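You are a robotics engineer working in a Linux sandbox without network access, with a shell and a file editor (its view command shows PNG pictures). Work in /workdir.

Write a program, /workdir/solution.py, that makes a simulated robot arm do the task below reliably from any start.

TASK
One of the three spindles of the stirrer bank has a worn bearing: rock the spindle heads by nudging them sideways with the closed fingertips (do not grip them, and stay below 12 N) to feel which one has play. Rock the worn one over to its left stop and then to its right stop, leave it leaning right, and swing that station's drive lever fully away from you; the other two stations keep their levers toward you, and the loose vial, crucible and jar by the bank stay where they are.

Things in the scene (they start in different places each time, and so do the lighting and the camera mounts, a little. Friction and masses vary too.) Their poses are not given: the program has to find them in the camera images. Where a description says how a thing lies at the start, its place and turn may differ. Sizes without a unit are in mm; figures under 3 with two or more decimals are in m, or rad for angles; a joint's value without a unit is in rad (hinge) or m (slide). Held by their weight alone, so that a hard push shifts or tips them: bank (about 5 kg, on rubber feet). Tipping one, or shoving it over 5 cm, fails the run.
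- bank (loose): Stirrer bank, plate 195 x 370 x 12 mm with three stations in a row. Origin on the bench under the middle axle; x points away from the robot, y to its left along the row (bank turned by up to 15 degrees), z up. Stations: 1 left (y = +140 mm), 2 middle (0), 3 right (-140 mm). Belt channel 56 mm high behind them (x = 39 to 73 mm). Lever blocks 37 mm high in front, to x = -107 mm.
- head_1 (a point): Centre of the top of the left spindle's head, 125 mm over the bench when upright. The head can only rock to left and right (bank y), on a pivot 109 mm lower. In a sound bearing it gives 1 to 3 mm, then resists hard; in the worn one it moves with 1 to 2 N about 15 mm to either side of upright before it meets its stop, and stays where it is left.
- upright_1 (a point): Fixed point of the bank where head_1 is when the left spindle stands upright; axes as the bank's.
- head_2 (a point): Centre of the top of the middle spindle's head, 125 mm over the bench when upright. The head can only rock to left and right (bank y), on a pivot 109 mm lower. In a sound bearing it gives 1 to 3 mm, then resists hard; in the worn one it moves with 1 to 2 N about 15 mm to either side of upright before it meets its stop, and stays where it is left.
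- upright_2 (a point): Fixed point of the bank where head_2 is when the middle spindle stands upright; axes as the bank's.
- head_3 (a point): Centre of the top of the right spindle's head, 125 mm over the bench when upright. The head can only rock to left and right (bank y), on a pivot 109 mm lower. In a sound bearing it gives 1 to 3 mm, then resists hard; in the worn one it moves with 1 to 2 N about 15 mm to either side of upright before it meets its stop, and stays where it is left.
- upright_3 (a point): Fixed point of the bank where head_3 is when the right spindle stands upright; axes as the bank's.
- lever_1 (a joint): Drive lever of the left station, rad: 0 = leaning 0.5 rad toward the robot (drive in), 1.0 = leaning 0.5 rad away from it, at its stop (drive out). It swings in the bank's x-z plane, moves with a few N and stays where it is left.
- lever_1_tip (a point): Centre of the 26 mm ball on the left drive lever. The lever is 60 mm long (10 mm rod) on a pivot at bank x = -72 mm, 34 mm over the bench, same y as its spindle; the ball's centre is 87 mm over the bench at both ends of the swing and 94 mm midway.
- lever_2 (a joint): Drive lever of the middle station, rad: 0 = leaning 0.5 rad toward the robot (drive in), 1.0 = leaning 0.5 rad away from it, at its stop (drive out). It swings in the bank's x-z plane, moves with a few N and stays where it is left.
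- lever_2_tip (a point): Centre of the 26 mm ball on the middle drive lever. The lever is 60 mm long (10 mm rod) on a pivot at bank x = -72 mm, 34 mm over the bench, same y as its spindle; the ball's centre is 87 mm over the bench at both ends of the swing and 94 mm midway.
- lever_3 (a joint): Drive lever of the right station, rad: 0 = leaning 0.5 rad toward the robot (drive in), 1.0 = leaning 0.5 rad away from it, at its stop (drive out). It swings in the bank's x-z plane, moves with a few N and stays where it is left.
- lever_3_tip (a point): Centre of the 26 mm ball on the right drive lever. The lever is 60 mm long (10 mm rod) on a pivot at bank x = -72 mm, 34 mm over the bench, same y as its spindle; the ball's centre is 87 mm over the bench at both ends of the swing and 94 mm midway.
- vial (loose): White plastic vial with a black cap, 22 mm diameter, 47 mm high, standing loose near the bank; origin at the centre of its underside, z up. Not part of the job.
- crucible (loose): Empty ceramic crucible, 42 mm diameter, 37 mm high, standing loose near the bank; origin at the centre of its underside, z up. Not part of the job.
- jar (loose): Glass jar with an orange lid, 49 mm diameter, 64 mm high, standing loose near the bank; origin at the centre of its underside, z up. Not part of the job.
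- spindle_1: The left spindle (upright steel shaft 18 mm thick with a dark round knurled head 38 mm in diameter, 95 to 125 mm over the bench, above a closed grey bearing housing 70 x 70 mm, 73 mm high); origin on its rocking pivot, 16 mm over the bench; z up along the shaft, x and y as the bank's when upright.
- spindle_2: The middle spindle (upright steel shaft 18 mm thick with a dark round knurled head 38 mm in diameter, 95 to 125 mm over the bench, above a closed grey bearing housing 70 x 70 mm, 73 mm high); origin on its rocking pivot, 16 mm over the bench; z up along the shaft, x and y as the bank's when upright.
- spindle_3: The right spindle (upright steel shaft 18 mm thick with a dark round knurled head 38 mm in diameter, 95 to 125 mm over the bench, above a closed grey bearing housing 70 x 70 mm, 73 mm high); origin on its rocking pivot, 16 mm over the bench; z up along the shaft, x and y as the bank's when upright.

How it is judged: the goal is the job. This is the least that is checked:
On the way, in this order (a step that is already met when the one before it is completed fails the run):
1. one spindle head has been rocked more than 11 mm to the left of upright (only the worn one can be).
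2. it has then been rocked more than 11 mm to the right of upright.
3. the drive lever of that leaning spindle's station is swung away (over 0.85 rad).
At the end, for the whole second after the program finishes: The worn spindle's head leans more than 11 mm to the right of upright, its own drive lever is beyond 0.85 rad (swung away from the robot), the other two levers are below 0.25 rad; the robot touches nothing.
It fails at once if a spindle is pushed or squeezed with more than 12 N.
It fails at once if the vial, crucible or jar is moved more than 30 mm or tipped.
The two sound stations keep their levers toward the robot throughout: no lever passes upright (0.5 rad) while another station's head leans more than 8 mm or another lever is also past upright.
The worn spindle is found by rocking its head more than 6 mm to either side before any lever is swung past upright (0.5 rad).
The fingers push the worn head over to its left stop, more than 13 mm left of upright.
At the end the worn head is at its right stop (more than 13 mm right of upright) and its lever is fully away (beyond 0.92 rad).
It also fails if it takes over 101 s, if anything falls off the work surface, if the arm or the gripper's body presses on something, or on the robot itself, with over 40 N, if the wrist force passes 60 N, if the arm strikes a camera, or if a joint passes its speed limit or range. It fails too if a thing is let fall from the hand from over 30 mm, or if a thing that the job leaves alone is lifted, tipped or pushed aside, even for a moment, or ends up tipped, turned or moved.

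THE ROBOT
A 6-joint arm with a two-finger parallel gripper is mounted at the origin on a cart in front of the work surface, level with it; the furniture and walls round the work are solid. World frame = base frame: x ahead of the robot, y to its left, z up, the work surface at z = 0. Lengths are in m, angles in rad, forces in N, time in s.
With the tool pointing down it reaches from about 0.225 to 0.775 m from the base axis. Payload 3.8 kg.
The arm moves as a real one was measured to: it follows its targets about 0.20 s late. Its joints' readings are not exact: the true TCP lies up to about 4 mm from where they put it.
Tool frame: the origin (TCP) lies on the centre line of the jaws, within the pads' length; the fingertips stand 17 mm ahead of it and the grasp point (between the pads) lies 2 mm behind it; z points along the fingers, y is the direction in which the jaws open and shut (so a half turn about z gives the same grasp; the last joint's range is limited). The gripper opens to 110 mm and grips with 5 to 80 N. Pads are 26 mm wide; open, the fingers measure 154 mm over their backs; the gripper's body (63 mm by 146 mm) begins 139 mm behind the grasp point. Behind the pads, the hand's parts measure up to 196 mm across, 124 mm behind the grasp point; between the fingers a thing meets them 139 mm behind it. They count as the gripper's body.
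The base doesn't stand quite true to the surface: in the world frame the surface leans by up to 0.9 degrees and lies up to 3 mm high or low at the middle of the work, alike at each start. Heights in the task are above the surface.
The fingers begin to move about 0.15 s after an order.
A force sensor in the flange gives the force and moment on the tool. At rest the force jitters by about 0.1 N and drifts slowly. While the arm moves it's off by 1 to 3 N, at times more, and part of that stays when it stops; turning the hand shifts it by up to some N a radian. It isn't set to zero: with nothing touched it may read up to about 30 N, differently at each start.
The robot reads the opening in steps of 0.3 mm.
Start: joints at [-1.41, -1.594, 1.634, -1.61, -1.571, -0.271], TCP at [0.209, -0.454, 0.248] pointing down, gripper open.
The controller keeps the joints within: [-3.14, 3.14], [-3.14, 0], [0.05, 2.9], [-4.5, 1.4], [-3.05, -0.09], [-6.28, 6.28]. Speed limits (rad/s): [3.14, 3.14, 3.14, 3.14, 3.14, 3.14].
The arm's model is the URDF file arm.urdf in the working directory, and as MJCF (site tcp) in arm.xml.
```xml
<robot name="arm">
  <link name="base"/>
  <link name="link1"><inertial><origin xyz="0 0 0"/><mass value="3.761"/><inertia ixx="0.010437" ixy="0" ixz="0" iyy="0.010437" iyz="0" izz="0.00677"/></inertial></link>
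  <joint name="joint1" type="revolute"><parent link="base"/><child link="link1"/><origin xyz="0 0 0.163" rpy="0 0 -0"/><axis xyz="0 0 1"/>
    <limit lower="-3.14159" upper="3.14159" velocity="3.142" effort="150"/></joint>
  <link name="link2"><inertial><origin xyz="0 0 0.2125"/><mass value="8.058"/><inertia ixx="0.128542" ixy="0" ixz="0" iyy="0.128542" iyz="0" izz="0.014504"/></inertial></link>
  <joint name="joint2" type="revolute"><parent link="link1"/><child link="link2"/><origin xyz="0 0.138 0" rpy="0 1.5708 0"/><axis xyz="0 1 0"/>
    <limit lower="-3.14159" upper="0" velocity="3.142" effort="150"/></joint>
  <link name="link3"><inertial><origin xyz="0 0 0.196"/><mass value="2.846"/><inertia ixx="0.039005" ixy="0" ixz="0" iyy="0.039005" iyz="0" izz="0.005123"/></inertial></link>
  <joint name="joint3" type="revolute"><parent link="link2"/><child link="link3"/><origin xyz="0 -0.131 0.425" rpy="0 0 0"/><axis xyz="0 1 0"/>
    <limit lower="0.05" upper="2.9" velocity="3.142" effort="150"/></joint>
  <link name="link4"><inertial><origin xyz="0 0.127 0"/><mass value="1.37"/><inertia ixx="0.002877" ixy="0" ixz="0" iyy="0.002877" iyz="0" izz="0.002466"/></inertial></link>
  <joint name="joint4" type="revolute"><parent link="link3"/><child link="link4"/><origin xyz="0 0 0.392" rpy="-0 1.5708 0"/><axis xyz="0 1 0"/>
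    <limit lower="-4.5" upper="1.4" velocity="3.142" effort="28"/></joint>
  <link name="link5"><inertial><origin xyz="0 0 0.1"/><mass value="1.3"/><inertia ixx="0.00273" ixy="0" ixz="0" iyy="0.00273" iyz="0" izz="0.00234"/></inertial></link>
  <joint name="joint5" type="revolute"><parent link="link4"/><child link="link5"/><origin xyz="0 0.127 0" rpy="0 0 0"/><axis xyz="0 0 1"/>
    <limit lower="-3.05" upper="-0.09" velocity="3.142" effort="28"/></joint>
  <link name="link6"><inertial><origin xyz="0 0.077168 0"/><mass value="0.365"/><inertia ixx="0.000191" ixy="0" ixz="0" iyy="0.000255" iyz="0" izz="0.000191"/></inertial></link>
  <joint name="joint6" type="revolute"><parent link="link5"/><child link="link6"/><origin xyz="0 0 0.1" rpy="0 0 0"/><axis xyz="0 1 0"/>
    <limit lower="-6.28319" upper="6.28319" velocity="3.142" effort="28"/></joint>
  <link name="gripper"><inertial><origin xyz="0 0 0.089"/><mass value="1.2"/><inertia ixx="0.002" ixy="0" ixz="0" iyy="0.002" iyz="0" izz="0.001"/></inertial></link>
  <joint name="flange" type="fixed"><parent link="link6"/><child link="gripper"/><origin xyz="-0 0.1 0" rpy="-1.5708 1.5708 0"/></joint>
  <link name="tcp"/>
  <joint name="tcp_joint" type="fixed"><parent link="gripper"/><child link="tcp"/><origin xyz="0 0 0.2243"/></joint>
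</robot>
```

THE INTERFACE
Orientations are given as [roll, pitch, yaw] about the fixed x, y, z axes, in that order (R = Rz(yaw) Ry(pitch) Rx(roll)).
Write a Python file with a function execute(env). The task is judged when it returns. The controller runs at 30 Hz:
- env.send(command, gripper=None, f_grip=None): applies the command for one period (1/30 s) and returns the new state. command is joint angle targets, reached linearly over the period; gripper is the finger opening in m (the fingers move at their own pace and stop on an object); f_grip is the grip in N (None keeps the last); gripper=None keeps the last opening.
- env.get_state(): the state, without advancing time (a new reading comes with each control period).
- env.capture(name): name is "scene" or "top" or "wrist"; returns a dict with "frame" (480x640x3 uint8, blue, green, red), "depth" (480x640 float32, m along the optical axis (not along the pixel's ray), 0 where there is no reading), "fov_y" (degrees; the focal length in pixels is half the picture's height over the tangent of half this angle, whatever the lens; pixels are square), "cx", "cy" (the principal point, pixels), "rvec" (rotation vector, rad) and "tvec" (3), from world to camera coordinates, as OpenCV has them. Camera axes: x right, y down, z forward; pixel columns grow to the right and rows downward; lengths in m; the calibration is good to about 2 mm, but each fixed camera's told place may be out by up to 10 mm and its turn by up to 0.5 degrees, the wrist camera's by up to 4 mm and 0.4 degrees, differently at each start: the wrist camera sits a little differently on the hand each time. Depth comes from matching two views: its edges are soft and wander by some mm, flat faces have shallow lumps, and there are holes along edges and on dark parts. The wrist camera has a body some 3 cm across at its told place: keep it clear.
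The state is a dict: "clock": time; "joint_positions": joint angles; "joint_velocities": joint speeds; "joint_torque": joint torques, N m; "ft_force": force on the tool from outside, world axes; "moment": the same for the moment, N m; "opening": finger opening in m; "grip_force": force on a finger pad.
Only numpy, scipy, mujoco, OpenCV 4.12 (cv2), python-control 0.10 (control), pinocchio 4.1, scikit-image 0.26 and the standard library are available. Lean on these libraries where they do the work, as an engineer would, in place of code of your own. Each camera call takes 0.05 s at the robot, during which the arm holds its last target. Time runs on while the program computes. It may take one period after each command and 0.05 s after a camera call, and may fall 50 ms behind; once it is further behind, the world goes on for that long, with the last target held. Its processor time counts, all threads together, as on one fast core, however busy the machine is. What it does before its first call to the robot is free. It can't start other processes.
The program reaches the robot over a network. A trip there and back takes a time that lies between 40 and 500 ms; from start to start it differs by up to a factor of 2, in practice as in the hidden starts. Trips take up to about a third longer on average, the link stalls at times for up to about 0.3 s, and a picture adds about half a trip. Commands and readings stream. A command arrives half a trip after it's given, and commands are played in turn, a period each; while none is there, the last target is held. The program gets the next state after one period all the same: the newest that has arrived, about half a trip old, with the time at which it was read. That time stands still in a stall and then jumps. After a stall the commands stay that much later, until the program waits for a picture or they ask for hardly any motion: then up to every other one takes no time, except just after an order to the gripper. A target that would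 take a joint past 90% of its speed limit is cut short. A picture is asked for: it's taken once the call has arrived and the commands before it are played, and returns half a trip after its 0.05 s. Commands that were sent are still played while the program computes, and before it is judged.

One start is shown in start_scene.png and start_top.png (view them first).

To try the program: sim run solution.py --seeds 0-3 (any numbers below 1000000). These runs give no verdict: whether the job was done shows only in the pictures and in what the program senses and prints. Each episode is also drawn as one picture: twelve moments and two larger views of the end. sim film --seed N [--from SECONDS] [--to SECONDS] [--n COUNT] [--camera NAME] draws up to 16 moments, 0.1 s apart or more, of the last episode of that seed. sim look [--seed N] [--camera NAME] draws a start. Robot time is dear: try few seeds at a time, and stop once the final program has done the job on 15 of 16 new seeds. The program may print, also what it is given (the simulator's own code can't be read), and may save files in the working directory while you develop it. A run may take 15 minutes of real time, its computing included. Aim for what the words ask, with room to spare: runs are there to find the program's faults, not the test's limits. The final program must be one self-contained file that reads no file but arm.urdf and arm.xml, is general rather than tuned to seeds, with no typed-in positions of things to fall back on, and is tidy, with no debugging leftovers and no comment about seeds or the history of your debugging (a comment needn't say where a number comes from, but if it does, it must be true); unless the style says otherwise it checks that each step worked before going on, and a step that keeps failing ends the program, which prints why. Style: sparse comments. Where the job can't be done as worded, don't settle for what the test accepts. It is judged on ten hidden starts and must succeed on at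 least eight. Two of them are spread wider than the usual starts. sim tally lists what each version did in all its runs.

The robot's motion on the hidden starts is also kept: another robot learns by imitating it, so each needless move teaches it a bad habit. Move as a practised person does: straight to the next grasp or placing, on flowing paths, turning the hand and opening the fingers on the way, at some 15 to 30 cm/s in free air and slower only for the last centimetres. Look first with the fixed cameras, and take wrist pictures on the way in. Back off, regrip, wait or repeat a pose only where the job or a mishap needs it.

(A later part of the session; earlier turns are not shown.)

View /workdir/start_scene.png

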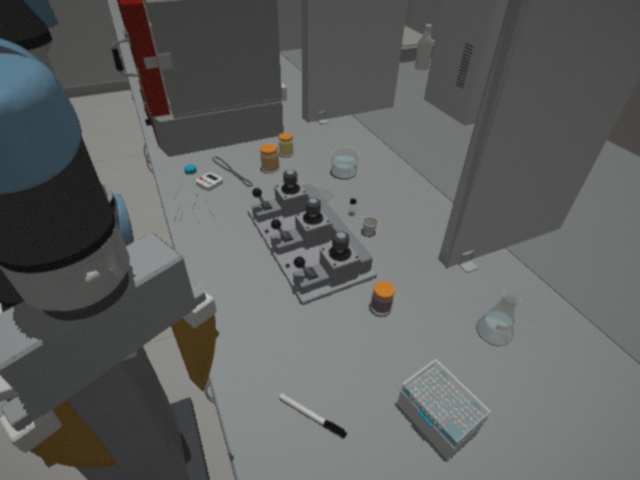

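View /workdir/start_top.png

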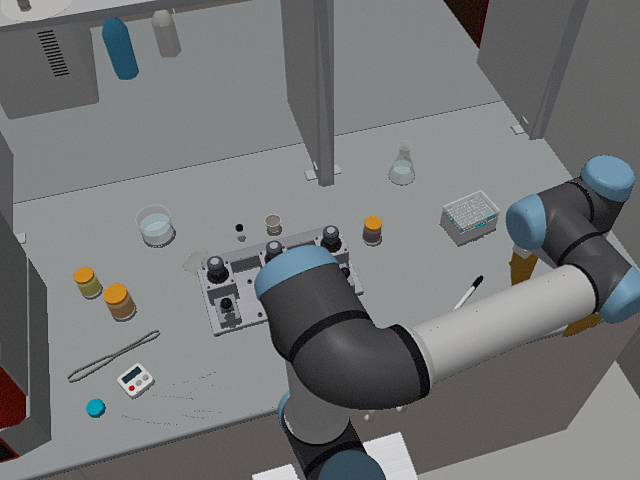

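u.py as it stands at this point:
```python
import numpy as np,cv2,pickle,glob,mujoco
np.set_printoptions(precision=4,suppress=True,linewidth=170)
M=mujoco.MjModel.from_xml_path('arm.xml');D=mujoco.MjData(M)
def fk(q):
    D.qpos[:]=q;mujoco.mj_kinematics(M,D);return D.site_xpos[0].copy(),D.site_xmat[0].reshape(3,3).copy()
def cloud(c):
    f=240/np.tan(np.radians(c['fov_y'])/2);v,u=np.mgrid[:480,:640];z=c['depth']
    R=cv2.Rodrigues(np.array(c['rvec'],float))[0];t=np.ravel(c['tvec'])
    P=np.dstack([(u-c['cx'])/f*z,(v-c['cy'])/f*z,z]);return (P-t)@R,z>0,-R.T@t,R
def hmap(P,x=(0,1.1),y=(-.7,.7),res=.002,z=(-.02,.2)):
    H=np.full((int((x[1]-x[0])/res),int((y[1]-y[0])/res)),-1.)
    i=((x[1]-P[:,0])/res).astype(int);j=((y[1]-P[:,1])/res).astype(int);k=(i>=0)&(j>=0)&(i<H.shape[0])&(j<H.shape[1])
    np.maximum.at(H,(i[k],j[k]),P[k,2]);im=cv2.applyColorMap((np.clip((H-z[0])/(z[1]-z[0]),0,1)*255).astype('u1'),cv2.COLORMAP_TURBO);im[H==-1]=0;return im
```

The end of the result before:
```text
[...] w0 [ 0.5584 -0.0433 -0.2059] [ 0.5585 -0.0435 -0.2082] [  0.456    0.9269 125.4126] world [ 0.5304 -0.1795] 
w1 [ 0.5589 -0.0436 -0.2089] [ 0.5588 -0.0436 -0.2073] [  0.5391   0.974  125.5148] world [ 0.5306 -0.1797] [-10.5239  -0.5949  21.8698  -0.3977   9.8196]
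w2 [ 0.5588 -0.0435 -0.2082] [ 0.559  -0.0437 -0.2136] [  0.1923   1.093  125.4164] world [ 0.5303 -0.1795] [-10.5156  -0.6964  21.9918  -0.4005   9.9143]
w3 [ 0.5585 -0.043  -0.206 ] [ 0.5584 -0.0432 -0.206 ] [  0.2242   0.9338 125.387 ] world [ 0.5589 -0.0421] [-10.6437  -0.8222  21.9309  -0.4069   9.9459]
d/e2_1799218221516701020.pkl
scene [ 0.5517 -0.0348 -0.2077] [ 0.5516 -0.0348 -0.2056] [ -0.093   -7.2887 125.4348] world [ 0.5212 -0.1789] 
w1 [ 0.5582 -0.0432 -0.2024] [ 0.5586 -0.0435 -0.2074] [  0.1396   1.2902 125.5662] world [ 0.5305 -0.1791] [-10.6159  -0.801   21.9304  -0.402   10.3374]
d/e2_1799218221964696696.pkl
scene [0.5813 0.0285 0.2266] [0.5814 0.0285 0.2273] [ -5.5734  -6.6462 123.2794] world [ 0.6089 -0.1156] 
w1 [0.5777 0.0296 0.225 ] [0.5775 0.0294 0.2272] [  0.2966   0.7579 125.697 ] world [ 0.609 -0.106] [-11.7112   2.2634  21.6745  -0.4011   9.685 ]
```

```bash
cd /workdir; cat > solution.py <<'E'
"""Feel for the stirrer bank's worn spindle, rock it left then right, and swing its lever out."""
from dataclasses import dataclass

import cv2
import mujoco
import numpy as np
from scipy.optimize import least_squares
from scipy.signal import convolve
from scipy.spatial.transform import Rotation

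DT = 1 / 30
X, Y, Z = np.eye(3)

# Bank frame, m and rad.
PITCH = 0.140
STATIONS = {"right": -PITCH, "middle": 0.0, "left": PITCH}
HEAD_RADIUS, HEAD_TOP, HEAD_LEAN = 0.019, 0.125, 0.015
LEVER_PIVOT, LEVER_LENGTH, BALL_RADIUS = np.array([-0.072, 0, 0.034]), 0.060, 0.013

# The shut fingers form a wedge: its flat sides push the heads, its sloping back the lever.
HAND = Rotation.from_matrix([[0, -1, 0], [-1, 0, 0], [0, 0, -1]])
LEVER_HAND = Rotation.from_euler("y", -15, degrees=True) * HAND
FINGER_SIDE = 0.013
FINGER_SIDE_SEEN = 0.0122  # the ribs lie a little below the rim
WEDGE_TO_BALL, WEDGE_SLOPE = 0.0263, 0.44
GRIP = 40.0

TOUCH = HEAD_RADIUS + FINGER_SIDE
PUSH_HEIGHT, HOP_HEIGHT, VIEW_HEIGHT = 0.112, 0.168, 0.22
SOUND_GIVE, WORN_GIVE = 0.001, 0.012  # finger travel from first touch to the stop
STANDOFF, RUN_IN = 0.011, 0.005
FAST, NEAR, FEEL = 0.25, 0.12, 0.005  # m/s
BUMP_FORCE = 15.0
TRIES = 3


class Failure(Exception):
    pass


@dataclass
class Stop:
    stiffness: float  # N per m of commanded travel
    felt: float  # rise in force that counts as the stop, N
    most: float  # rise in force that the command may build up to, N


HEAD_STOP = Stop(3400, 3.8, 6.5)
LEVER_STOP = Stop(6000, 5.0, 10.0)


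@dataclass
class Pose:
    origin: np.ndarray
    turn: Rotation

    def world(self, local):
        return self.origin + self.turn.apply(local)

    def local(self, world):
        return (world - self.origin) @ self.turn.as_matrix()


# ---------------------------------------------------------------- vision

def cloud(shot):
    v, u = np.nonzero(shot["depth"] > 0)
    z = shot["depth"][v, u]
    focal = shot["depth"].shape[0] / 2 / np.tan(np.radians(shot["fov_y"]) / 2)
    points = np.c_[(u - shot["cx"]) * z / focal, (v - shot["cy"]) * z / focal, z]
    return (points - np.ravel(shot["tvec"])) @ Rotation.from_rotvec(np.ravel(shot["rvec"])).as_matrix()


def thin(points, count):
    return points[::max(1, len(points) // count)]


def bank_distance(p):
    """Signed distance from bank-frame points to the housings, heads, lever blocks and channel."""
    x, y, z = p.T
    s = y - np.clip(np.round(y / PITCH), -1, 1) * PITCH
    parts = ([abs(x) - 0.035, abs(s) - 0.035, z - 0.073],
             [np.hypot(x, s) - HEAD_RADIUS, abs(z - 0.110) - 0.015],
             [abs(x + 0.071) - 0.036, abs(s) - 0.026, z - 0.037],
             [abs(x - 0.056) - 0.017, abs(y) - 0.172, z - 0.056])
    return np.min([np.linalg.norm(np.maximum(d, 0), axis=0) + np.minimum(np.max(d, axis=0), 0)
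                   for d in parts], axis=0)


def bench_frame(points):
    near = thin(points[abs(points[:, 2]) < 0.035], 2000)
    if len(near) < 200:
        return None
    rows = np.c_[near[:, :2], np.ones(len(near))]
    a, b, c = least_squares(lambda k: rows @ k - near[:, 2], [0, 0, np.percentile(near[:, 2], 35)],
                            jac=lambda k: rows, loss="cauchy", f_scale=0.002).x
    return Pose(c * Z, Rotation.from_rotvec([b, -a, 0]))


def fit_bank(points, bench, guess):
    """Refine the bank's place and turn on the bench; None if the points don't match it."""
    def pose(k):
        return Pose(bench.world([k[0], k[1], 0]), bench.turn * Rotation.from_rotvec(k[2] * Z))

    k = np.r_[bench.local(guess.origin)[:2], (bench.turn.inv() * guess.turn).as_rotvec()[2]]
    local = guess.local(points)
    raised = points[(bench.local(points)[:, 2] > 0.025) & (local[:, 2] < 0.14)
                    & (abs(local[:, 0]) < 0.14) & (abs(local[:, 1]) < 0.21)]
    raised = thin(raised, 2500)
    for band in (0.02, 0.005):
        close = raised[bank_distance(pose(k).local(raised)) < band]
        if len(close) < 400:
            return None
        k = least_squares(lambda k: bank_distance(pose(k).local(close)), k, loss="cauchy",
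                          f_scale=0.0015, x_scale=[1, 1, 7], ftol=1e-4, max_nfev=25).x
    matched = np.mean(abs(bank_distance(pose(k).local(raised))) < 0.004)
    return pose(k) if matched > 0.45 else None


class BankSearch:
    """Matches slices of the bank's shape against a height map of the bench."""
    CELL, CORNER, SHAPE = 0.005, np.array([0.2, -0.55]), (150, 220)
    LEVELS = (0.03, 0.05, 0.07, 0.11)

    def __init__(self):
        grid = np.mgrid[-45:46, -45:46].reshape(2, -1).T * self.CELL
        self.templates = []
        for yaw in np.radians(np.arange(-32, 33, 4)):
            turn = Rotation.from_rotvec(yaw * Z)
            gaps = np.dstack([bank_distance(turn.inv().apply(np.c_[grid, np.full(len(grid), z)])).reshape(91, 91)
                              for z in self.LEVELS])
            self.templates.append((turn, np.select([gaps < 0.004, gaps < 0.04], [1, -0.3]).astype("f4")))

    def locate(self, shot):
        points = cloud(shot)
        cells = np.floor((points[:, :2] - self.CORNER) / self.CELL).astype(int)
        keep = ((cells >= 0) & (cells < self.SHAPE)).all(1) & (points[:, 2] > -0.035) & (points[:, 2] < 0.16)
        points, cells = points[keep], cells[keep]
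        bench = bench_frame(points)
        if bench is None:
            return None
        heights = np.full(self.SHAPE, -1.0)
        np.maximum.at(heights, tuple(cells.T), bench.local(points)[:, 2])
        slices = np.dstack([np.select([heights > z - 0.008, heights > -1], [1, -0.3]) for z in self.LEVELS])
        slices = np.pad(slices, ((45, 45), (45, 45), (0, 0))).astype("f4")
        scores = np.array([cv2.matchTemplate(slices, template, cv2.TM_CCORR) for _, template in self.templates])
        best, *cell = np.unravel_index(scores.argmax(), scores.shape)
        centre = self.CORNER + (np.array(cell) + 0.5) * self.CELL
        return fit_bank(points, bench, Pose(bench.world([*centre, 0]), bench.turn * self.templates[best][0]))


def mount_error(points, tool):
    """The wrist camera's sideways error, from where it sees the shut fingers."""
    p = tool.local(points)
    p = p[(abs(p[:, 0] + FINGER_SIDE_SEEN) < 0.008) & (abs(p[:, 1]) < 0.045) & (abs(p[:, 2] + 0.025) < 0.025)]
    if len(p) < 500:
        return None
    side = np.median(p[:, 0])
    p = p[abs(p[:, 0] - side) < 0.002]
    return tool.turn.apply([side + FINGER_SIDE_SEEN, np.percentile(p[:, 1], [10, 90]).mean(), 0])


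def head_offset(local, station):
    """Where the top of a head lies from upright, given bank-frame points."""
    p = local - [0, station, HEAD_TOP]
    top = p[(abs(p[:, 2]) < 0.008) & (np.hypot(p[:, 0], p[:, 1]) < 0.045)]
    if len(top) < 300:
        return None
    return np.percentile(top[:, :2], [5, 95], axis=0).mean(0)


def lever_angle(local, station):
    p = local - LEVER_PIVOT - station * Y
    ball = p[(p[:, 2] > 0.052) & (p[:, 2] < 0.080) & (abs(p[:, 0]) < 0.045) & (abs(p[:, 1]) < 0.016)]
    if len(ball) < 60:
        return None
    ball = thin(ball, 300)

    def misfit(k):
        return np.linalg.norm(ball - (ball_centre(k[0]) - LEVER_PIVOT + k[1] * Y), axis=1) - BALL_RADIUS

    start = 0.5 + np.arcsin(np.median(ball[:, 0]) / LEVER_LENGTH)
    return least_squares(misfit, [start, 0], loss="cauchy", f_scale=0.001, x_scale=[1, LEVER_LENGTH]).x[0]


def ball_centre(angle):
    return LEVER_PIVOT + LEVER_LENGTH * np.array([np.sin(angle - 0.5), 0, np.cos(angle - 0.5)])


# ---------------------------------------------------------------- motion

class Arm:
    def __init__(self, env):
        self.model = mujoco.MjModel.from_xml_path("arm.xml")
        self.data = mujoco.MjData(self.model)
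        self.env = env
        self.state = env.get_state()
        self.joints = np.array(self.state["joint_positions"])
        self.target = self.forward(self.joints)
        self.places, self.forces = [self.target.origin], [np.array(self.state["ft_force"])]
        self.shut = False

    def forward(self, joints):
        self.data.qpos[:] = joints
        mujoco.mj_kinematics(self.model, self.data)
        site = self.data.site("tcp")
        return Pose(site.xpos.copy(), Rotation.from_matrix(site.xmat.reshape(3, 3)))

    def inverse(self, pose):
        joints, jacobian = self.joints.copy(), np.zeros((6, 6))
        for _ in range(15):
            now = self.forward(joints)
            error = np.r_[pose.origin - now.origin, (pose.turn * now.turn.inv()).as_rotvec()]
            if abs(error).max() < 1e-6:
                low, high = self.model.jnt_range.T
                if np.all((joints > low) & (joints < high)):
                    return joints
                break
            mujoco.mj_comPos(self.model, self.data)
            mujoco.mj_jacSite(self.model, self.data, jacobian[:3], jacobian[3:], self.model.site("tcp").id)
            joints += np.linalg.lstsq(jacobian, error, rcond=1e-4)[0]
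        raise Failure(f"the arm can't reach {pose.origin.round(3)}")

    def step(self, pose):
        self.joints, self.target = self.inverse(pose), pose
        grip = {} if self.shut else {"gripper": 0.0, "f_grip": GRIP}
        self.shut = True
        before, self.state = self.state, self.env.send(self.joints, **grip)
        if self.state["clock"] > before["clock"]:
            self.places.append(self.forward(self.state["joint_positions"]).origin)
            self.forces.append(np.array(self.state["ft_force"]))

    def move(self, waypoints, blend=0.3):
        """Flow through (pose, speed) waypoints, with corners and ends rounded over `blend` seconds."""
        start = self.target
        knots = np.array([np.r_[p.origin, (p.turn * start.turn.inv()).as_rotvec()]
                          for p in [start] + [p for p, _ in waypoints]])
        spans = np.linalg.norm(np.diff(knots[:, :3], axis=0), axis=1) / [v for _, v in waypoints]
        times = np.r_[0, np.cumsum(np.maximum(spans, 1e-3))]
        window = np.hanning(round(blend / DT) + 2)[1:-1]
        ticks = np.arange(2 - len(window), np.ceil(times[-1] / DT) + len(window)) * DT
        path = np.column_stack([np.interp(ticks, times, k) for k in knots.T])
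        for k in convolve(path, window[:, None] / window.sum(), mode="valid"):
            self.step(Pose(k[:3], Rotation.from_rotvec(k[3:]) * start.turn))
            if np.linalg.norm(self.forces[-1] - np.median(self.forces[-15:], axis=0)) > BUMP_FORCE:
                self.move_back()
                raise Failure("the hand bumped into something")

    def move_back(self):
        for place in self.places[:-15:-1]:
            gap = place - self.target.origin
            self.step(Pose(self.target.origin + gap * min(1, FAST * DT / max(np.linalg.norm(gap), 1e-9)),
                           self.target.turn))

    def press(self, direction, reach, stop):
        """Creep on to a stop expected RUN_IN ahead; return how far past that it was felt, or None.

        The command never leads the last reading by more than would build up `stop.most`
        if the stop lay right there, which bounds the force however late the readings are.
        """
        start, sent, zero, arrived = self.target, 0.0, None, False
        for _ in range(round((3 + 2 * (RUN_IN + reach) / FEEL) / DT)):
            offset = self.places[-1] - start.origin
            along = offset @ direction
            on_line = np.linalg.norm(offset - along * direction) < 0.004
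            if not arrived:
                zero = np.median(self.forces[-10:], axis=0)
                arrived = on_line and along > RUN_IN / 2
            force = (zero - np.mean(self.forces[-3:], axis=0)) @ direction
            if on_line and force > stop.felt:
                return along - RUN_IN
            if on_line and along > RUN_IN + reach:
                break
            allowed = 0.7 * RUN_IN
            if arrived:
                # The arm's own flexing makes up about half of the give, and shows as lead too.
                allowed = along + (stop.most - max(force, 0) / 2) / stop.stiffness
            sent = max(sent, min(sent + FEEL * DT, allowed))
            self.step(Pose(start.origin + sent * direction, start.turn))
        return None


# ---------------------------------------------------------------- the job

def attempt(step, complaint):
    for _ in range(TRIES):
        result = step()
        if result is not None:
            return result
    raise Failure(complaint)


def lever_grip(station, angle):
    """TCP that puts the wedge against the ball; the ball rolls toward the tips as it rises."""
    depth = 0.003 + 0.007 * np.sin(np.pi / 2 * angle)
    return ball_centre(angle) + station * Y + LEVER_HAND.apply([0, WEDGE_TO_BALL - WEDGE_SLOPE * depth, -depth])


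class Job:
    def __init__(self, env):
        self.search = BankSearch()
        self.env = env
        self.arm = Arm(env)
        self.bank = None
        self.way_out = []  # retreat from the last contact, run as the start of the next move

    def at(self, place, speed, hand=HAND):
        return Pose(self.bank.world(place), self.bank.turn * hand), speed

    def go(self, *waypoints, blend=0.3):
        path, self.way_out = self.way_out + list(waypoints), []
        if path:
            self.arm.move(path, blend)

    def look(self):
        """Wrist picture: the bank's pose and the points seen, in its frame."""
        points = cloud(self.env.capture("wrist"))
        error = mount_error(points, self.arm.target)
        if error is None:
            return None
        points = points[::2] - error
        local = self.bank.local(points)
        beside = (abs(local[:, 0] + 0.02) > 0.115) | (abs(local[:, 1]) > 0.2)
        bench = bench_frame(points[beside])
        bank = bench and fit_bank(points, bench, self.bank)
        return bank and (bank, bank.local(points))

    def find_bank(self):
        def overview():
            return self.search.locate(self.env.capture("scene")) or self.search.locate(self.env.capture("top"))

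        def close_up():
            seen = self.look()
            offset = seen and head_offset(seen[1], first)
            if offset is None or np.linalg.norm(offset) > 0.005:
                return None
            return Pose(seen[0].world([*offset, 0]), seen[0].turn)

        first = STATIONS["right"]
        self.bank = attempt(overview, "the fixed cameras don't show the bank")
        self.go(self.at([0, first - TOUCH - STANDOFF, VIEW_HEIGHT], FAST), blend=0.7)
        self.bank = attempt(close_up, "the wrist camera doesn't show the bank with its right head upright")

    def push_head(self, station, side, touch, expected, reach):
        """Push toward `side` (+1 left). Places are the TCP's, along the push from the spindle's axis."""
        def at(along, height, speed):
            return self.at([0, station + side * along, height], speed)

        down = touch - STANDOFF
        path = [at(down, HOP_HEIGHT, FAST), at(down, PUSH_HEIGHT + 0.004, NEAR)]
        if expected - RUN_IN > touch:
            path += [at(touch - 0.003, PUSH_HEIGHT, 0.04), at(expected - RUN_IN, PUSH_HEIGHT, 0.025)]
        else:
            path += [at(expected - RUN_IN, PUSH_HEIGHT, 0.04)]
        self.go(*path)
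        past = self.arm.press(self.bank.turn.apply(side * Y), reach, HEAD_STOP)
        end = side * (self.bank.local(self.arm.target.origin)[1] - station)
        self.way_out = [at(end - 0.008, PUSH_HEIGHT + 0.002, 0.06), at(end - 0.012, HOP_HEIGHT, 0.18)]
        return None if past is None else expected + past

    def feel(self, name):
        """Nudge a head to the left until it resists; return how far it gave."""
        end = self.push_head(STATIONS[name], 1, -TOUCH, SOUND_GIVE - TOUCH, WORN_GIVE + 0.005)
        if end is None:
            return None
        give = end + TOUCH
        print(f"{name} head gave {give * 1000:.1f} mm")
        return None if 0.5 * WORN_GIVE < give < 0.8 * WORN_GIVE else give

    def find_worn(self):
        for name in STATIONS:
            give = attempt(lambda: self.feel(name), f"no clear stop was felt at the {name} head")
            if give > WORN_GIVE / 2:
                return name, give
        raise Failure("none of the heads has play")

    def rock_right(self, station, give):
        expected = min(give, WORN_GIVE) - TOUCH
        end = self.push_head(station, -1, -TOUCH - HEAD_LEAN, expected, 0.006)
        if end is None or end < expected - 0.002:
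            return None
        print(f"right stop felt {(end + TOUCH) * 1000:.1f} mm past upright")
        self.way_out[-1] = self.at([-0.02, station + TOUCH + 0.002, 0.14], NEAR)
        return end

    def swing_lever(self, station):
        def at(place, speed):
            return self.at(place, speed, LEVER_HAND)

        behind, end = lever_grip(station, 0) - STANDOFF * X, lever_grip(station, 1)
        direction = end - lever_grip(station, 0.9)
        direction /= np.linalg.norm(direction)
        self.go(at(behind + [0.01, 0, 0.058], FAST), at(behind + [-0.003, 0, 0.04], NEAR), at(behind, NEAR),
                *[at(lever_grip(station, angle), 0.06) for angle in np.arange(0, 0.85, 0.1)],
                at(end - RUN_IN * direction, 0.03))
        past = self.arm.press(self.bank.turn.apply(direction), 0.008, LEVER_STOP)
        self.way_out = [at(end + [-0.010, 0, 0.006], 0.08), at(end + [-0.012, 0, 0.08], 0.18)]
        if past is None or past < -0.004:
            return None
        print(f"lever stop felt {past * 1000:+.1f} mm from where it was expected")
        return past

    def inspect(self, station):
        seen = self.look()
        if seen is None:
            return None
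        offset, angle = head_offset(seen[1], station), lever_angle(seen[1], station)
        return None if offset is None or angle is None else (-offset[1], angle)

    def run(self):
        self.find_bank()
        name, give = self.find_worn()
        station = STATIONS[name]
        head_done = lever_done = False
        for _ in range(TRIES):
            if not head_done:
                attempt(lambda: self.rock_right(station, give), "the worn head's right stop wasn't felt")
            if not lever_done:
                attempt(lambda: self.swing_lever(station), "the lever's stop wasn't felt")
            self.go()
            lean, angle = attempt(lambda: self.inspect(station), "the wrist camera doesn't show the result")
            print(f"{name} head leans {lean * 1000:.1f} mm right, its lever is at {angle:.2f} rad")
            head_done, lever_done = lean > 0.013, angle > 0.92
            if head_done and lever_done:
                return
        raise Failure("the head or the lever doesn't stay at its stop")


def execute(env):
    job = Job(env)
    try:
        job.run()
        print("done")
    except Failure as failure:
        print(f"giving up: {failure}")
        job.go()
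E
cat > mkdev.sh <<'E'
cat solution.py > dev.py
cat >> dev.py <<'F'

_execute=execute
def execute(env):
    import pickle,time
    rec={'log':[],'shots':[],'press':[]};jobs=[]
    class W:
        def get_state(s):return env.get_state()
        def capture(s,n):
            c=env.capture(n);rec['shots'].append((n,len(rec['log']),c));return c
        def send(s,q,**k):
            st=env.send(q,**k);rec['log'].append((np.array(q),st));return st
    i0=Job.__init__
    def init(s,e):i0(s,e);jobs.append(s)
    Job.__init__=init;p0=Arm.press
    def press(s,*a):
        n=len(rec['log']);r=p0(s,*a);rec['press'].append((n,len(rec['log']),r));return r
    Arm.press=press
    try:_execute(W())
    finally:
        b=jobs[0].bank;rec['O']=b.origin;rec['B']=b.turn.as_matrix();t=time.time_ns()
        print('bank',b.origin.round(3),np.degrees(b.turn.as_rotvec()).round(1),t)
        pickle.dump(rec,open('/workdir/d/r_%d.pkl'%t,'wb'))
F
E
cat > t.py <<'E'
import solution as S,pickle,glob,time,numpy as np
b=S.BankSearch()
for f in sorted(glob.glob('d/g_*')):
    o=pickle.load(open(f,'rb'))
    for n in('scene','top'):
        t=time.process_time();p=b.locate(o[n]);print(n,p and (p.origin,p.turn.as_rotvec()),time.process_time()-t)
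E
python t.py && sh mkdev.sh && sim run dev.py --seeds 0-1
```

```text
scene (array([0.58069675, 0.02894063, 0.003863  ]), array([0.01229844, 0.009786  , 0.2282075 ])) 0.6138676339999998
top (array([ 0.57204416,  0.04424751, -0.00566826]), array([0.01377479, 0.0152652 , 0.22170567])) 0.5933615649999999
scene (array([ 0.58132132,  0.00836752, -0.00638346]), array([0.00306513, 0.01027068, 0.04550298])) 0.5738888719999999
top (array([ 0.57789842, -0.00152719,  0.00999039]), array([0.00062768, 0.01559258, 0.0414359 ])) 0.580924269
scene (array([ 0.55098014, -0.03396932,  0.00243098]), array([ 0.01275351,  0.01371598, -0.20614342])) 0.5906133880000004
top (array([ 0.56226834, -0.03886882,  0.01040452]), array([ 0.00812325,  0.01288899, -0.2086164 ])) 0.5612124509999994
scene (array([0.57721911, 0.02502632, 0.00939169]), array([ 0.0111445 ,  0.02036658, -0.24765201])) 0.5641936300000001
top (array([0.5809254 , 0.02446984, 0.00412755]), array([ 0.00452897,  0.01528641, -0.26638454])) 0.5823704460000005
seed 0: ran (44.51 s, 0.17 s of it while the program computed)
  peaks (forces smoothed over 0.04 s; joint_speed as a share of its limit): {'wrist_N': 7.9, 'joint_speed': 0.28}
  printed:
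    giving up: no clear stop was felt at the right head
    bank [0.582 0.029 0.003] [  0.1   0.8 -14. ] 1799218674998919449
seed 1: ran (33.6 s, 0.15 s of it while the program computed)
  peaks (forces smoothed over 0.04 s; joint_speed as a share of its limit): {'wrist_N': 14.74, 'joint_speed': 0.35}
  printed:
    right head gave -0.1 mm
    middle head gave 0.1 mm
    left head gave 11.7 mm
    right stop felt 14.3 mm past upright
    lever stop felt -2.2 mm from where it was expected
    left head leans 11.7 mm right, its lever is at 1.00 rad
    right stop felt 14.1 mm past upright
    giving up: the wrist camera doesn't show the result
    bank [0.583 0.034 0.003] [ 0.2  0.5 12.7] 1799218657970912237
seed 0 drawn, picture: /workdir/pics/film_10_0.png
seed 1 drawn, picture: /workdir/pics/film_10_1.png
2 run
```

```bash
cd /workdir; cat > pl.py <<'E'
from u import *
import sys
import matplotlib;matplotlib.use('Agg');import matplotlib.pyplot as plt
fs=sorted(glob.glob('d/r_*'))[-int(sys.argv[1]):]
fig,ax=plt.subplots(2*len(fs),1,figsize=(20,7*len(fs)))
for i,f in enumerate(fs):
    o=pickle.load(open(f,'rb'));B,O=o['B'],o['O'];L=o['log']
    t=np.array([l[1]['clock'] for l in L]);p=(np.array([fk(l[1]['joint_positions'])[0] for l in L])-O)@B*1e3
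    F=np.array([l[1]['ft_force'] for l in L])@B;F-=np.median(F[100:],0)
    ax[2*i].plot(t,p);ax[2*i].set_ylim(-200,230);ax[2*i].grid();ax[2*i+1].plot(t,F);ax[2*i+1].grid();ax[2*i].set_title(f)
    for a,b,r in o['press']:ax[2*i+1].axvspan(t[a],t[b-1],alpha=.1)
plt.tight_layout();plt.savefig('a.png',dpi=90)
E
python pl.py 2
cat > b.py <<'E'
from u import *
import solution as S
ims=[]
for f in sorted(glob.glob('d/r_*'))[-2:]:
    o=pickle.load(open(f,'rb'))
    for n,i,c in o['shots']:
        if n=='wrist':
            ims.append(c['frame']);p,R=fk(o['log'][i-1][0]);P=S.cloud(c);e=S.mount_error(P,S.Pose(p,S.Rotation.from_matrix(R)));print(f,e@o['B'],cloud(c)[2], R.T@(cloud(c)[2]-p))
ims=(ims+[ims[0]*0]*6)[:6]
cv2.imwrite('b.png',np.vstack([np.hstack(ims[:3]),np.hstack(ims[3:])]))
E
python b.py
```

View /workdir/a.png

View /workdir/b.png

```text
d/r_1799218657970912237.pkl [-0.0066 -0.0027 -0.    ] [ 0.6305 -0.0739  0.4264] [-0.0772 -0.0217 -0.2041]
d/r_1799218657970912237.pkl [-0.0043 -0.0006 -0.0011] [0.4326 0.224  0.3673] [-0.0798 -0.0218 -0.1931]
d/r_1799218657970912237.pkl [ 0.0021 -0.0029 -0.    ] [0.5391 0.2806 0.3417] [-0.0775 -0.0285 -0.198 ]
d/r_1799218657970912237.pkl [-0.0022 -0.0007  0.    ] [0.5343 0.2818 0.3474] [-0.0797 -0.0241 -0.2037]
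d/r_1799218657970912237.pkl [-0.0025 -0.0006  0.    ] [0.5341 0.2818 0.3476] [-0.0798 -0.0239 -0.2039]
d/r_1799218674998919449.pkl [-0.0009 -0.0047 -0.    ] [ 0.5816 -0.0905  0.4319] [-0.0757 -0.0235 -0.2041]
```

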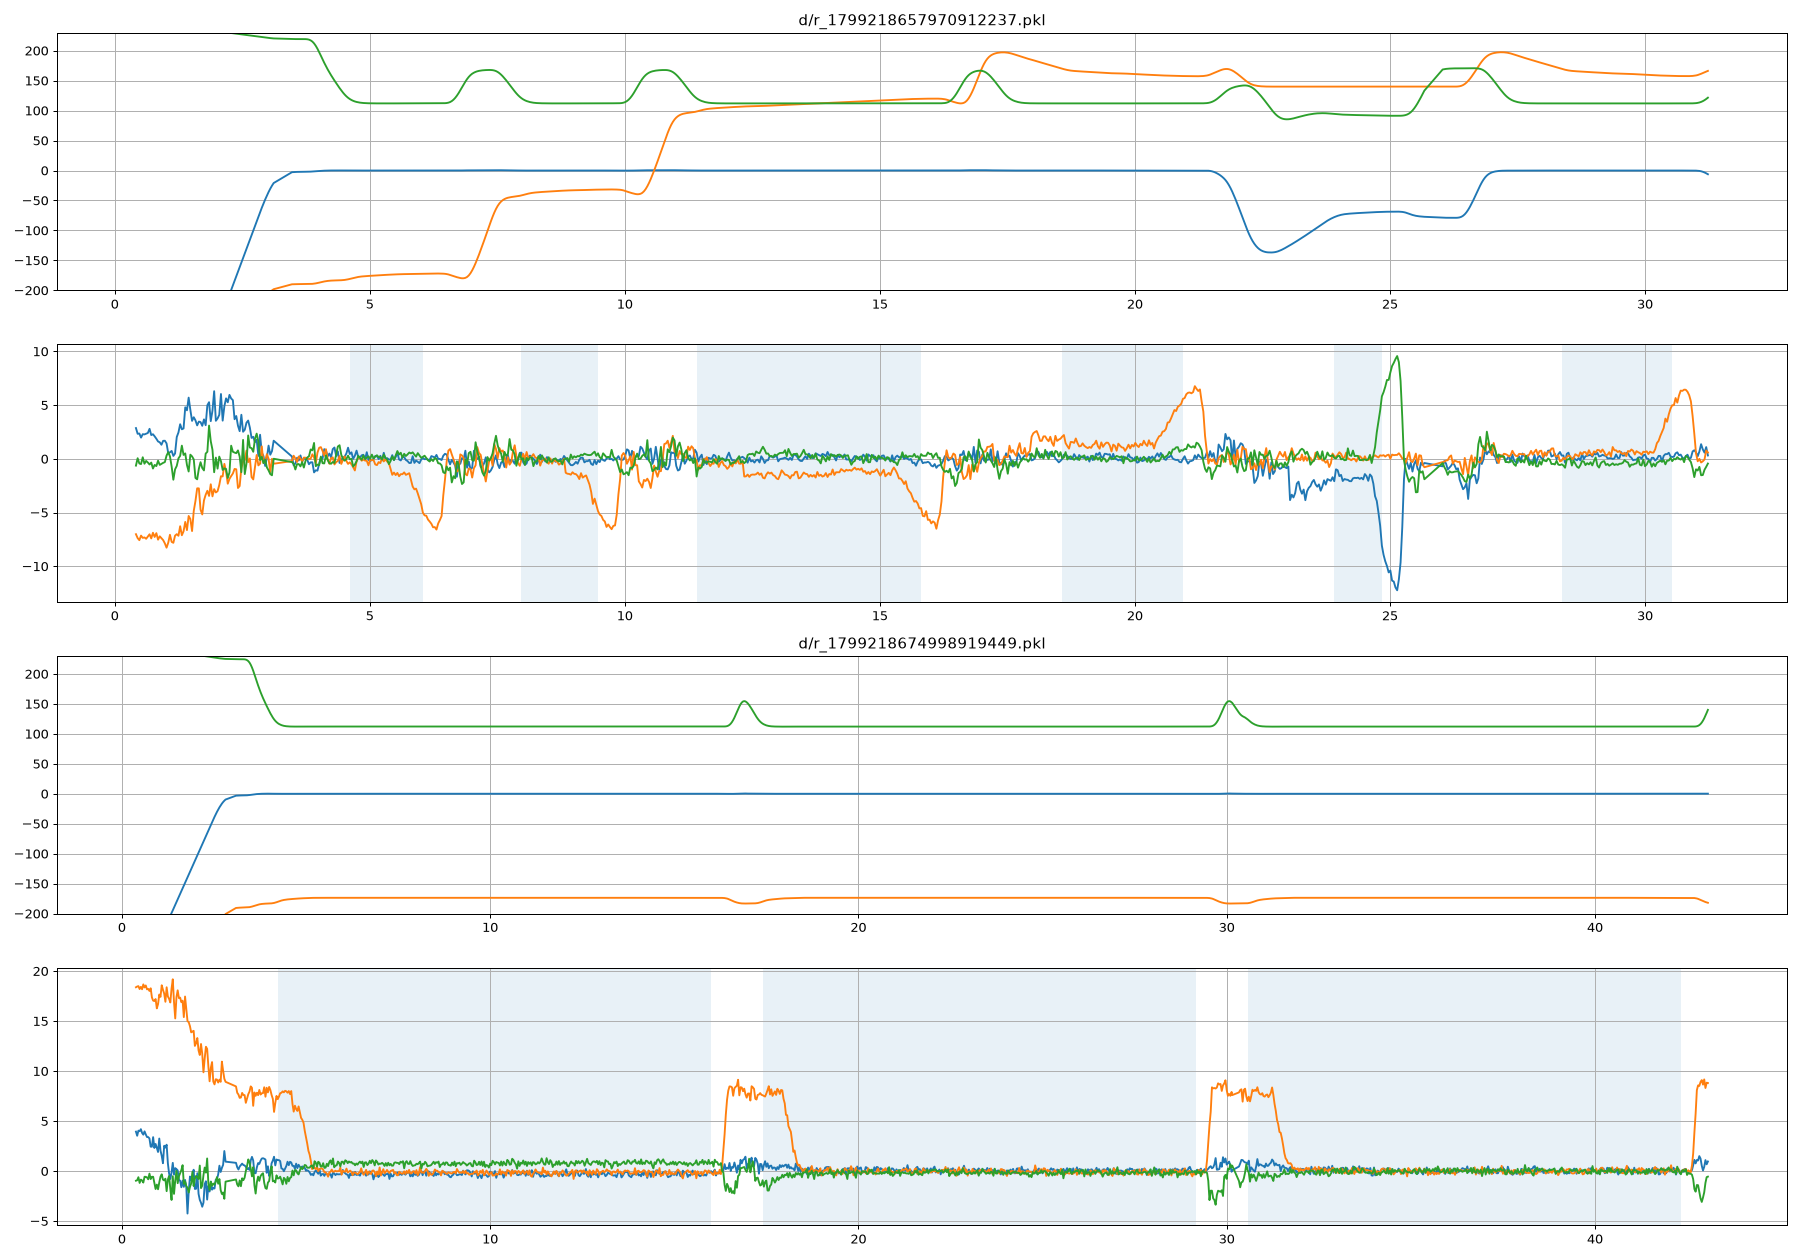

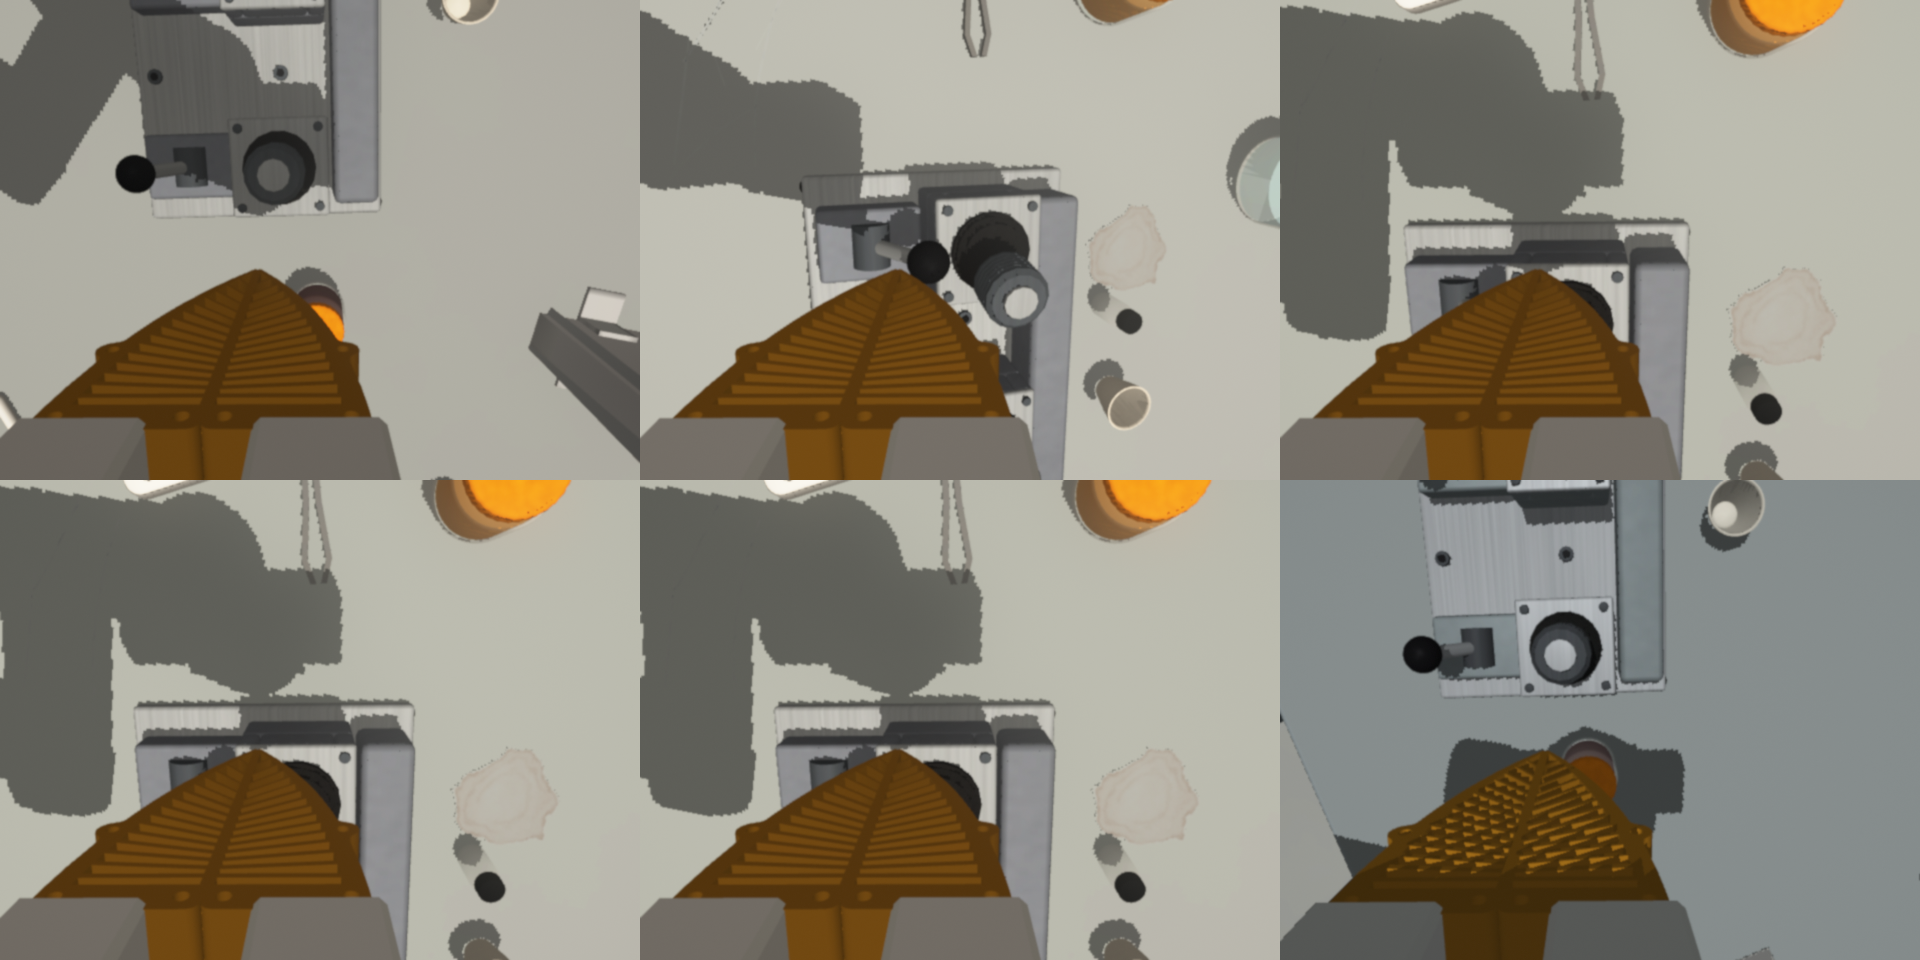

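```bash
cd /workdir; cat > ed.py <<'E'
s=open('solution.py').read()
def rep(a,b):
    global s
    assert s.count(a)==1,a
    s=s.replace(a,b)
rep('''def cloud(shot):
''','''def camera_pose(shot):
    turn = Rotation.from_rotvec(np.ravel(shot["rvec"])).inv()
    return Pose(-turn.apply(np.ravel(shot["tvec"])), turn)


def cloud(shot):
''')
rep('''    return (points - np.ravel(shot["tvec"])) @ Rotation.from_rotvec(np.ravel(shot["rvec"])).as_matrix()
''','''    return camera_pose(shot).world(points)
''')
rep('''        return self.origin + self.turn.apply(local)
''','''        return self.origin + local @ self.turn.as_matrix().T
''')
rep('''        return (world - self.origin) @ self.turn.as_matrix()
''','''        return (world - self.origin) @ self.turn.as_matrix()

    def __mul__(self, other):
        return Pose(self.world(other.origin), self.turn * other.turn)

    def inv(self):
        return Pose(self.local(np.zeros(3)), self.turn.inv())
''')
rep('''        self.bank = None
''','''        self.tool_in_camera = camera_pose(env.capture("wrist")).inv() * self.arm.target
        self.bank = None
''')
rep('''        points = cloud(self.env.capture("wrist"))
        error = mount_error(points, self.arm.target)
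''','''        shot = self.env.capture("wrist")
        points = cloud(shot)
        error = mount_error(points, camera_pose(shot) * self.tool_in_camera)
''')
rep('''def bank_distance(p):''','''def solid_distance(gaps):
    """Signed distance to a box or cylinder, given the distances outside each of its bounds."""
    return np.linalg.norm(np.maximum(gaps, 0), axis=0) + np.minimum(np.max(gaps, axis=0), 0)


def bank_distance(p):''')
rep('''    return np.min([np.linalg.norm(np.maximum(d, 0), axis=0) + np.minimum(np.max(d, axis=0), 0)
                   for d in parts], axis=0)
''','''    return np.min([solid_distance(gaps) for gaps in parts], axis=0)
''')
a=s.index('def head_offset');b=s.index('def lever_angle')
s=s[:a]+'''def head_offset(local, station):
    """Where the top of a head lies from upright, given bank-frame points."""
    p = local - [0, station, HEAD_PIVOT]
    length = HEAD_TOP - HEAD_PIVOT
    head = p[(abs(p[:, 2] - length) < 0.012) & (np.hypot(p[:, 0], p[:, 1]) < 0.045)]
    if len(head) < 300:
        return None
    head = thin(head, 1000)

    def misfit(k):
        x, y, z = (Rotation.from_rotvec(np.arcsin(k[1] / length) * X).apply(head) - [k[0], 0, length + k[2]]).T
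        radius = np.hypot(x, y)
        return np.minimum(solid_distance([radius - HEAD_RADIUS, z]), solid_distance([radius - 0.011, z - 0.003]))

    start = [*np.median(head[:, :2], axis=0), 0]
    return least_squares(misfit, start, loss="cauchy", f_scale=0.001, ftol=1e-4, max_nfev=25).x[:2]


'''+s[b:]
rep("HEAD_RADIUS, HEAD_TOP, HEAD_LEAN = 0.019, 0.125, 0.015","HEAD_RADIUS, HEAD_TOP, HEAD_PIVOT, HEAD_LEAN = 0.019, 0.125, 0.016, 0.015")
rep("Stop(6000, 5.0, 10.0)","Stop(7500, 4.5, 10.0)")
rep("arrived = on_line and along > RUN_IN / 2","arrived = on_line and (along > 0.001 or tick * DT > 0.8)")
rep("for _ in range(round((3 + 2","for tick in range(round((3 + 2")
rep("allowed = 0.7 * RUN_IN","allowed = 0.6 * RUN_IN")
rep('''at(end + [-0.010, 0, 0.006], 0.08), at(end + [-0.012, 0, 0.08], 0.18)]''','''at(end + [-0.010, 0, 0.006], 0.08), at(end + [-0.014, 0, 0.04], 0.18)]''')
rep('''            self.go()
            lean''','''            self.go(self.at([-0.075, station - 0.035, 0.19], 0.18, LEVER_HAND), blend=0.4)
            lean''')
open('solution.py','w').write(s)
E
python ed.py; cat > b.py <<'E'
from u import *
import solution as S,types
g=pickle.load(open(sorted(glob.glob('d/g_*'))[0],'rb'));p,R=fk(g['s']['joint_positions'])
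tic=S.camera_pose(g['wrist']).inv()*S.Pose(p,S.Rotation.from_matrix(R))
def look(c,bank):
    j=types.SimpleNamespace(env=types.SimpleNamespace(capture=lambda n:c),tool_in_camera=tic,bank=bank);return S.Job.look(j)
for f in sorted(glob.glob('d/r_*'))[-2:]:
    o=pickle.load(open(f,'rb'));bank=S.Pose(o['O'],S.Rotation.from_matrix(o['B']))
    w=[c for n,i,c in o['shots'] if n=='wrist']
    b,l=look(w[0],bank);h=S.head_offset(l,-.14);print(h*1e3,b.world(np.array([h[0],h[1]-.14,.125])),bank.local(b.world(np.r_[h,0]))*1e3,b.turn.as_rotvec())
    if len(w)>1:b,l=look(w[1],bank);print(S.head_offset(l,.14)*1e3,S.lever_angle(l,.14))
for f in sorted(glob.glob('d/e2_*')):
    o=pickle.load(open(f,'rb'));bank=S.Pose(o['O'],S.Rotation.from_matrix(o['B']))
    b,l=look(o['w1'],bank);h=S.head_offset(l,-.14);print(h*1e3,b.world(np.array([h[0],h[1]-.14,.125])),bank.local(b.world(np.array([h[0],h[1]-.14,.11])))*1e3,S.lever_angle(l,-.14))
    b,l=look(o['end'],bank)
    for s in(0,.14):print(S.head_offset(l,s),S.lever_angle(l,s))
E
python b.py
```

```text
[-0.3722 -0.6209] [ 0.6113 -0.1066  0.1271] [-4.4835 -2.9645 -0.171 ] [0.0028 0.0085 0.2236]
[  0.2299 -15.4035] 0.9957406957444829
[-0.3289 -0.6189] [ 0.5454 -0.1112  0.1283] [-3.6659 -4.7485 -0.0208] [ 0.0024  0.014  -0.2413]
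[ 0.1762 -0.9125] [ 0.5297 -0.1796  0.1273] [  -1.1414 -139.0971  109.5679] 0.11131619984278353
[ 0.0001 -0.0164] 1.0079637226312972
None None
[-0.6912 -1.0724] [ 0.6115 -0.107   0.1273] [   0.9958 -140.4685  109.2622] 0.06771588208170895
None None
[ 0.0002 -0.0155] 1.0005968900663251
```

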